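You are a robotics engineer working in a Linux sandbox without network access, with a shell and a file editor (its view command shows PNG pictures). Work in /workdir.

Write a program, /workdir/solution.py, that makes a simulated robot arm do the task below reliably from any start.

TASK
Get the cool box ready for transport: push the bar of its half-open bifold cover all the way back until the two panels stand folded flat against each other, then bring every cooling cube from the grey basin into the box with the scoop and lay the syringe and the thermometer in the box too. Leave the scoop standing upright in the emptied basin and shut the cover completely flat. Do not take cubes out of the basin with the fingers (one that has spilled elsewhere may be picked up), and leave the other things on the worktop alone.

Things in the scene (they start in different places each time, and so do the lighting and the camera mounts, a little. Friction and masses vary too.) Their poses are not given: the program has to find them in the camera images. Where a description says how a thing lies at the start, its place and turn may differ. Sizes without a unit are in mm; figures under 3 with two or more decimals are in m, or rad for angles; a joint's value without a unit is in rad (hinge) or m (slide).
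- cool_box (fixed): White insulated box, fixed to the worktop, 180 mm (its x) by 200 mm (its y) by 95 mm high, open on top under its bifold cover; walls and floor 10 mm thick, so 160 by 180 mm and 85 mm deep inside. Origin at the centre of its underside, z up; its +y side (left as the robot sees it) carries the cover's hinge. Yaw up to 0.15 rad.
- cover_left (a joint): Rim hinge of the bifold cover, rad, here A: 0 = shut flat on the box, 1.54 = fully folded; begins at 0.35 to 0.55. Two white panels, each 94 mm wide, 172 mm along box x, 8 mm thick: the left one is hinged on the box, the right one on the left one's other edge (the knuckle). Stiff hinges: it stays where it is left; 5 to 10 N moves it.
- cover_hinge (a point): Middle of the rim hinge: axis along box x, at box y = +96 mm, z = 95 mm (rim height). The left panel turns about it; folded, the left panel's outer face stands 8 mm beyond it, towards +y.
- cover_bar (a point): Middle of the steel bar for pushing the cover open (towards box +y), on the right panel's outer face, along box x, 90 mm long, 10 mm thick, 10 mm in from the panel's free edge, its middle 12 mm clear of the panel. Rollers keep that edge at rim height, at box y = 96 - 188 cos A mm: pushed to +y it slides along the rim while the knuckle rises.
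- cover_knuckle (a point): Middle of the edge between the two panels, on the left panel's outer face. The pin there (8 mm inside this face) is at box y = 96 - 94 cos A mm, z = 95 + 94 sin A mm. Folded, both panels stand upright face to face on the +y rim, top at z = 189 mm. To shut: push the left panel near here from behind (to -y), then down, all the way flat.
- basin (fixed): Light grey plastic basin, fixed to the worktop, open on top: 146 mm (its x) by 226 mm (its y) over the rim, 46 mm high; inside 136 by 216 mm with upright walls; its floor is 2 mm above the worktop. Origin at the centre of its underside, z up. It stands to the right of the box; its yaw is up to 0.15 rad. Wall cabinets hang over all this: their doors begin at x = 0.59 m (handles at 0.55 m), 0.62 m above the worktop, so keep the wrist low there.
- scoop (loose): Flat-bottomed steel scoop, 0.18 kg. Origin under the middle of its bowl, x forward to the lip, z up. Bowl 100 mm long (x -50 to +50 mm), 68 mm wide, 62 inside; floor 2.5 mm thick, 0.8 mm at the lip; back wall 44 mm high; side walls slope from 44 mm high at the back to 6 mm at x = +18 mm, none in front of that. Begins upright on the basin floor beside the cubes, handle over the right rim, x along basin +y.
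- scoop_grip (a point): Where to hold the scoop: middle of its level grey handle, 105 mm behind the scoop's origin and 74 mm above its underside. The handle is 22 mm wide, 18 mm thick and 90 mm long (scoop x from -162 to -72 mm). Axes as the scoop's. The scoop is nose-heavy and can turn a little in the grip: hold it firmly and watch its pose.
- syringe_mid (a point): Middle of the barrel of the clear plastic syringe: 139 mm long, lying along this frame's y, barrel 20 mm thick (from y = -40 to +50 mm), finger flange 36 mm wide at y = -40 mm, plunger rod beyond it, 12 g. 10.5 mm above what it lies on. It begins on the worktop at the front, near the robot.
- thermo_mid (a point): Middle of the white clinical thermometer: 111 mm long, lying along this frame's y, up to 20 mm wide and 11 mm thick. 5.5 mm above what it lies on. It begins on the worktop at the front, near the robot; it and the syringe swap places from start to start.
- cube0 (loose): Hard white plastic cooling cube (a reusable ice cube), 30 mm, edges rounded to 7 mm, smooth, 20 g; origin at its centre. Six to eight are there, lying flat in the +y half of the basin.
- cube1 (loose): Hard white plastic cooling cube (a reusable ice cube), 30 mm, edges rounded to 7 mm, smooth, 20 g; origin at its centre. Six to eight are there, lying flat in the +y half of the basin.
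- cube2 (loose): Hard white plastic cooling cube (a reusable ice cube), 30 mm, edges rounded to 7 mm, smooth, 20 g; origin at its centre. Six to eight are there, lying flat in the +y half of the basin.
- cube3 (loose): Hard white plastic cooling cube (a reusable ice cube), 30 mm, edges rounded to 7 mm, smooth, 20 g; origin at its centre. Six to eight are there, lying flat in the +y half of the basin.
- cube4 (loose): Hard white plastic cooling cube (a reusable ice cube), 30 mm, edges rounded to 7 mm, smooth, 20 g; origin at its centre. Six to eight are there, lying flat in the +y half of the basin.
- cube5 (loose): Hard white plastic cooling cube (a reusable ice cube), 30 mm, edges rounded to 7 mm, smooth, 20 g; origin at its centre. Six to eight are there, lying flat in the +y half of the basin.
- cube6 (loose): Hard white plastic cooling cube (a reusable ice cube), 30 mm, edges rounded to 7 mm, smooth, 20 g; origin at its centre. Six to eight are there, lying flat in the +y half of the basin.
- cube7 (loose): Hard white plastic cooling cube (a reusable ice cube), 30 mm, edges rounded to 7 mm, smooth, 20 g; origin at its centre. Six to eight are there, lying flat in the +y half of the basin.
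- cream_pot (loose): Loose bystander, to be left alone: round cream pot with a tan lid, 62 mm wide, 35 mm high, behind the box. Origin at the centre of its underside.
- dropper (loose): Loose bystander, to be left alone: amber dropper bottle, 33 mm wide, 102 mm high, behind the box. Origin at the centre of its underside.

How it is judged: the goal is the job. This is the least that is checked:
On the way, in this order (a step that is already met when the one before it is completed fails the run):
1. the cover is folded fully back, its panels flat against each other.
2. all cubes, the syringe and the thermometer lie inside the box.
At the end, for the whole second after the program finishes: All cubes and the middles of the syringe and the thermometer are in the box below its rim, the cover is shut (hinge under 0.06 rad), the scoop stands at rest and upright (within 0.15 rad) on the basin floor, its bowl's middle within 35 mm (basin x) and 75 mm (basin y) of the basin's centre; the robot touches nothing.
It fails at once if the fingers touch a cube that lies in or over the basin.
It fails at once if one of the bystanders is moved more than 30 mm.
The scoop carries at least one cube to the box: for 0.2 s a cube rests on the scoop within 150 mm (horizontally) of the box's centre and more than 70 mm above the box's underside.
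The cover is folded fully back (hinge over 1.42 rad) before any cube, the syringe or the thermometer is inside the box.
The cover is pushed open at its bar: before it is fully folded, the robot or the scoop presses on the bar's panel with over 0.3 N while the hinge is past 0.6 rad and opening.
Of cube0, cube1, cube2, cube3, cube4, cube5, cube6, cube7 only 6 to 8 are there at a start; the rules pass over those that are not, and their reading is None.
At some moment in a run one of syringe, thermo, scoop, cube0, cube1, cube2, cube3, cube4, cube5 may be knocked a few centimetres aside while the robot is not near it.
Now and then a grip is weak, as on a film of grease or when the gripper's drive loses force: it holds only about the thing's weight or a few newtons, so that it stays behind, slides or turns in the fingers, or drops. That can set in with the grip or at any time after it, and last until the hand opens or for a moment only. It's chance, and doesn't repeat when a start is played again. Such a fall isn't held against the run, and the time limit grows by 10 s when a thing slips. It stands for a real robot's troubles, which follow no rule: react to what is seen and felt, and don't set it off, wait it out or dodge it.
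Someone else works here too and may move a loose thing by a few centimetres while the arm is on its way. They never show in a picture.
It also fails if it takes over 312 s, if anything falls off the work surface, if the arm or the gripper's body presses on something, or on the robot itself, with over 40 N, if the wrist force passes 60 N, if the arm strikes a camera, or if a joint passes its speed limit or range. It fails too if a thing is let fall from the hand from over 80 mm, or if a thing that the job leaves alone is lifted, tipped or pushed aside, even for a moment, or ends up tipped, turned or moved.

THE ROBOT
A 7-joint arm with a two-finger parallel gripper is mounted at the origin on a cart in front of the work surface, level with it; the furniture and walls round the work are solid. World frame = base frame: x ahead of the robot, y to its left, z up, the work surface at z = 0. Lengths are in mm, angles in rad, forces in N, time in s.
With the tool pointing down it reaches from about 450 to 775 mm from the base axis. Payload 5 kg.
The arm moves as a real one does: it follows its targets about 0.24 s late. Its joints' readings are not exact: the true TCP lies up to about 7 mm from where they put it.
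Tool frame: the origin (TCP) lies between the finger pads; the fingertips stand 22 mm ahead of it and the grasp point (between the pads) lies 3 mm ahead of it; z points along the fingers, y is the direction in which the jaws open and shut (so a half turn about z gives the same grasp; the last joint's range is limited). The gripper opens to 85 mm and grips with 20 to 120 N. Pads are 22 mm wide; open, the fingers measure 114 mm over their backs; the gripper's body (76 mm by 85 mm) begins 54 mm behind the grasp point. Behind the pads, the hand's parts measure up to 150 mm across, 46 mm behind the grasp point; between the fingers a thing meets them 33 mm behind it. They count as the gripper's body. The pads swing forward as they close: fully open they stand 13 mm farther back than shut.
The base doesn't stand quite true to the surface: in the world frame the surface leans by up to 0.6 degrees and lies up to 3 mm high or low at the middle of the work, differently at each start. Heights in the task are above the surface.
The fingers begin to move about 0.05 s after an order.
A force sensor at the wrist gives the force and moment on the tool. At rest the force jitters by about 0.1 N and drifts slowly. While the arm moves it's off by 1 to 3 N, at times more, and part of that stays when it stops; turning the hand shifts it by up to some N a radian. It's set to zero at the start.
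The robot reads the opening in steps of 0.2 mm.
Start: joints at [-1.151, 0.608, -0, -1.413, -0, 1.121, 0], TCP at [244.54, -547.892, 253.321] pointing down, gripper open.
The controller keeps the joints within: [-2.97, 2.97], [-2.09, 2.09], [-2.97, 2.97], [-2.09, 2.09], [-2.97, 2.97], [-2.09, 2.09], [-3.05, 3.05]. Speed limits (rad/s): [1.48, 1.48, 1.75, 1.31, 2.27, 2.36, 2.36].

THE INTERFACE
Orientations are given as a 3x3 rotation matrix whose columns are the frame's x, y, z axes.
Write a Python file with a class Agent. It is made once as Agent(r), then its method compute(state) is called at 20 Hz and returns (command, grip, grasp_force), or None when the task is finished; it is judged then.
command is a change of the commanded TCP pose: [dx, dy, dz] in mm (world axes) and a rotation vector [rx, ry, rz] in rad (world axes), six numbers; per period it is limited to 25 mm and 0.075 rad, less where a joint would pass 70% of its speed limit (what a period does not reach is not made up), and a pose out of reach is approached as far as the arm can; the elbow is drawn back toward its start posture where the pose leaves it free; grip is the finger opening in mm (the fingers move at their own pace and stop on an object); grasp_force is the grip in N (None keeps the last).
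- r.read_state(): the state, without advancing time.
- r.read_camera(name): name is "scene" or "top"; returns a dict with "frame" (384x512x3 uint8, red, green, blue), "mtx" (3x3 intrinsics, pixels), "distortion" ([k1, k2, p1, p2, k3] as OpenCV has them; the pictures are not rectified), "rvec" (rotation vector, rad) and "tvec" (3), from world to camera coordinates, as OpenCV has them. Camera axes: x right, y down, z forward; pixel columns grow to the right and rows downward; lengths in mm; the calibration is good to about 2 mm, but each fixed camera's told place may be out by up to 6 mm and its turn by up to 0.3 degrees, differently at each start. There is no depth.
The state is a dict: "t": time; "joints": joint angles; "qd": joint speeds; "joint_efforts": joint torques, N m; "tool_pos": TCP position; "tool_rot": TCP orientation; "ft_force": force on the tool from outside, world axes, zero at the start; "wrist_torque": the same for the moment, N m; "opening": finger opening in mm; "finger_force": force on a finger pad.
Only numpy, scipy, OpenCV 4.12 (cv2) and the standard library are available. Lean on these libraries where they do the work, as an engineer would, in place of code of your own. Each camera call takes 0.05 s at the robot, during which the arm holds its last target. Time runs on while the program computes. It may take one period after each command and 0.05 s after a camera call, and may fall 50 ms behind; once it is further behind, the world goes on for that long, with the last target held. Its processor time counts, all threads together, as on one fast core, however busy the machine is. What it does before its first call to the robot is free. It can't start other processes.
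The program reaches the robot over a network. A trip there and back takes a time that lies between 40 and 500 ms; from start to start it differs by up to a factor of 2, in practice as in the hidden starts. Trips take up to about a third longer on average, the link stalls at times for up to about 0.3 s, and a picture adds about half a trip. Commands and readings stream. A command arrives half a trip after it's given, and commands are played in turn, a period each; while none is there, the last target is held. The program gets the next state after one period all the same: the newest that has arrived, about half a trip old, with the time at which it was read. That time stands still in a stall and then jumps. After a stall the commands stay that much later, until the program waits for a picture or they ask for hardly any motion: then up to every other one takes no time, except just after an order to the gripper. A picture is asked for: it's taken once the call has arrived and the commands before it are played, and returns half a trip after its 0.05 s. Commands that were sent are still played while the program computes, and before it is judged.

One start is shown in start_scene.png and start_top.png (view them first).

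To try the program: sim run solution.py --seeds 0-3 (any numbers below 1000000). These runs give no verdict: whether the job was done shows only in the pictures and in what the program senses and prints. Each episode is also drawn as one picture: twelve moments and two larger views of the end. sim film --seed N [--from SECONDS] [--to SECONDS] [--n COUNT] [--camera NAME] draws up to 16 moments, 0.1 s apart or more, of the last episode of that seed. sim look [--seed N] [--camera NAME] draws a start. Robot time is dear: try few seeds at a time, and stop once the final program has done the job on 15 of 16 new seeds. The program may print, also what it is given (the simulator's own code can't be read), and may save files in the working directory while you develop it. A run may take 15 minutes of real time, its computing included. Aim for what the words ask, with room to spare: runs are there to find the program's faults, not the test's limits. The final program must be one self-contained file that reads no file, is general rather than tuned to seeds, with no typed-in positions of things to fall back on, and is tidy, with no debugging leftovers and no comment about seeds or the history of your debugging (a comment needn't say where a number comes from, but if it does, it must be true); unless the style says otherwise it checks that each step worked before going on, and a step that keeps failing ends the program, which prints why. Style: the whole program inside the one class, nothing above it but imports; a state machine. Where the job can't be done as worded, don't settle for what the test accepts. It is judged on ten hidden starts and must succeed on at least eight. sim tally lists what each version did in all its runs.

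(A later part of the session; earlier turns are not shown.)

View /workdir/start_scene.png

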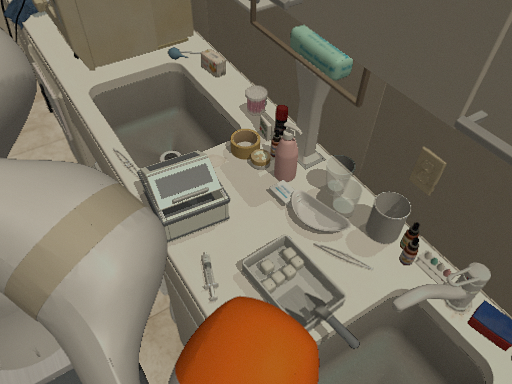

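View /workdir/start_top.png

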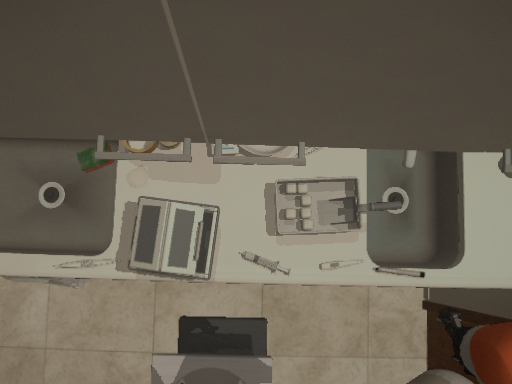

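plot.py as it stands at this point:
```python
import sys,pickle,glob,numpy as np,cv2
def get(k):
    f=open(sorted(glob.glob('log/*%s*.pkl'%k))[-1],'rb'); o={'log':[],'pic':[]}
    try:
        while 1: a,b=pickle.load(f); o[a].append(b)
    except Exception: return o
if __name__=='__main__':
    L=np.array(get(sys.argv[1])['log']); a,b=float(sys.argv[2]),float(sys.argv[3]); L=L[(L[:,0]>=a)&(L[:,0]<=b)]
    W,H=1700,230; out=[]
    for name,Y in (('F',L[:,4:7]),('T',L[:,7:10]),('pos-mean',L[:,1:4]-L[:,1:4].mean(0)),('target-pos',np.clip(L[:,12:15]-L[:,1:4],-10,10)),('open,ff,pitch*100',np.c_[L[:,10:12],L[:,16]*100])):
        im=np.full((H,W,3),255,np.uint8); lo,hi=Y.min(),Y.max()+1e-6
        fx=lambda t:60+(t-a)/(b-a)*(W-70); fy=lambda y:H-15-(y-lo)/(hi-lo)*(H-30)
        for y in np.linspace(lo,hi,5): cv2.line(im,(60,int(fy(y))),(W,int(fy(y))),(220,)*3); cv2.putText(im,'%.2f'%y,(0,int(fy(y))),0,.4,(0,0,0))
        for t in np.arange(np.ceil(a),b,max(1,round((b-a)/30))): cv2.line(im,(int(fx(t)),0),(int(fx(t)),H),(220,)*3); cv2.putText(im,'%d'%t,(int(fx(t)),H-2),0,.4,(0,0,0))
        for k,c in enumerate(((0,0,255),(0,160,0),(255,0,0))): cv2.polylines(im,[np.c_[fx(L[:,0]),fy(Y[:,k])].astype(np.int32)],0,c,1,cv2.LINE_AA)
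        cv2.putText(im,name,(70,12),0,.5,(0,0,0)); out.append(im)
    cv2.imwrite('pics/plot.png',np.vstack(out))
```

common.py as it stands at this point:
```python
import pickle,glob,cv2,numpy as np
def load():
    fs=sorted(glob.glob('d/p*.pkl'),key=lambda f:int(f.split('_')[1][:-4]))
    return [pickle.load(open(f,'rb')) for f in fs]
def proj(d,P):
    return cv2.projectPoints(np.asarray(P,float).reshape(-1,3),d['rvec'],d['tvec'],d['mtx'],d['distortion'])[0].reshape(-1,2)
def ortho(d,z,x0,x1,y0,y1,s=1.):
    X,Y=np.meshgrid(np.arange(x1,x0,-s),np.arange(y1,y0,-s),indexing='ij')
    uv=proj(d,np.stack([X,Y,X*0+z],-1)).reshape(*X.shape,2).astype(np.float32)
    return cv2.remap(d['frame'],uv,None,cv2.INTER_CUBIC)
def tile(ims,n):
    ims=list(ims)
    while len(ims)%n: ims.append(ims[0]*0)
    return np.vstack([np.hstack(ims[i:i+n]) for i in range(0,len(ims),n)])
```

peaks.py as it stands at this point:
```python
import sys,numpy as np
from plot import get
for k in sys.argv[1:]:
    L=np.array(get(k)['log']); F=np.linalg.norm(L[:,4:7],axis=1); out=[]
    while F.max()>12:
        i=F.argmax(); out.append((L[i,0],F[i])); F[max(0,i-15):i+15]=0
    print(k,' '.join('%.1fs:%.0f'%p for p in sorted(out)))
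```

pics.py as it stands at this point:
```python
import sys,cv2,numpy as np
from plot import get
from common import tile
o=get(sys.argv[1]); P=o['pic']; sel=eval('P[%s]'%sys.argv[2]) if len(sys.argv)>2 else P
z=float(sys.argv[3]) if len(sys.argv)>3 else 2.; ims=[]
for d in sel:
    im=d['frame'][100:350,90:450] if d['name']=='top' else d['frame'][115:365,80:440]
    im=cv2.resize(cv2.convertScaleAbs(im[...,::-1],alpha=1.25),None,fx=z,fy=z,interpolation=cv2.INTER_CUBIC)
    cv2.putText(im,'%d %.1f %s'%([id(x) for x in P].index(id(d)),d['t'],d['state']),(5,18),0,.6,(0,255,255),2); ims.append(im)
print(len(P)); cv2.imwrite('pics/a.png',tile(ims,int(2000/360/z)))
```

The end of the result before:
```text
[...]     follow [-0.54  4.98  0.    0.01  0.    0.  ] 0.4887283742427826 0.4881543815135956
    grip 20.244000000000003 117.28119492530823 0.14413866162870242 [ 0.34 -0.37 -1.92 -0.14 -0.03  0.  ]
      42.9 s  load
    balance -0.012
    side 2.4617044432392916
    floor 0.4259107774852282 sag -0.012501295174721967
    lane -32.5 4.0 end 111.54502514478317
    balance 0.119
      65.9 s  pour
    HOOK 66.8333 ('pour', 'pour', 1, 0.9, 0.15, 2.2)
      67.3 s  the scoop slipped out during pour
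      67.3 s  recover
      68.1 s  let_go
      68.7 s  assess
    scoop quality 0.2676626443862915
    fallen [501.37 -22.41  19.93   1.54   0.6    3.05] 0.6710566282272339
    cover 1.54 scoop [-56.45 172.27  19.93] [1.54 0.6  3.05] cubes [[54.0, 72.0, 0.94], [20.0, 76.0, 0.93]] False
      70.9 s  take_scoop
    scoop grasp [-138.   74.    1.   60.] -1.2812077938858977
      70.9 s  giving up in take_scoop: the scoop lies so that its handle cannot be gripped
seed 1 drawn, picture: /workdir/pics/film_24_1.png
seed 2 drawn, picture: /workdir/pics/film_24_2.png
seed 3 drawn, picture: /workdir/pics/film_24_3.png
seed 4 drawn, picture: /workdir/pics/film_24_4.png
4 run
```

```bash
cd /workdir; cat > multi.py <<'E'
import sys,cv2,numpy as np
from plot import get
from common import tile
ims=[]
for spec in sys.argv[1:]:
    k,t=spec.split(':'); P=get(k)['pic']; i=next(i for i,d in enumerate(P) if d['t']>=float(t)-.06 and d['name']=='top')
    for d in P[i:i+2]:
        im=d['frame'][135:295,105:410] if d['name']=='top' else d['frame'][135:345,110:380]
        im=cv2.resize(cv2.convertScaleAbs(im[...,::-1],alpha=1.3),None,fx=3.3 if d['name']=='top' else 2.514,fy=3.3 if d['name']=='top' else 2.514,interpolation=cv2.INTER_CUBIC)[:527]
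        cv2.putText(im,spec,(5,18),0,.6,(0,0,255),2); ims.append(im)
cv2.imwrite('pics/a.png',np.vstack([np.hstack(ims[i:i+2]) for i in range(0,len(ims),2)]))
E
python3 multi.py 1756:64.5 1758:69.3 1761:69.8 1757:70.9; python3 peaks.py 1756 1758 1761 1757; python3 plot.py 1761 92 106
```

View /workdir/pics/a.png

View /workdir/pics/plot.png

```text
1756 7.0s:20 12.1s:26 19.8s:21 27.6s:23 57.3s:16 123.7s:17 148.5s:16 182.8s:21 211.1s:27 222.2s:19 235.2s:30
1758 7.8s:19 13.3s:25 21.2s:21 28.3s:25 58.8s:17
1761 9.2s:20 15.5s:24 23.6s:20 31.6s:23 101.3s:27 102.1s:57 151.3s:22 181.7s:25 206.7s:29
1757 8.8s:22 13.6s:26 21.7s:22 30.8s:24 63.4s:18
```

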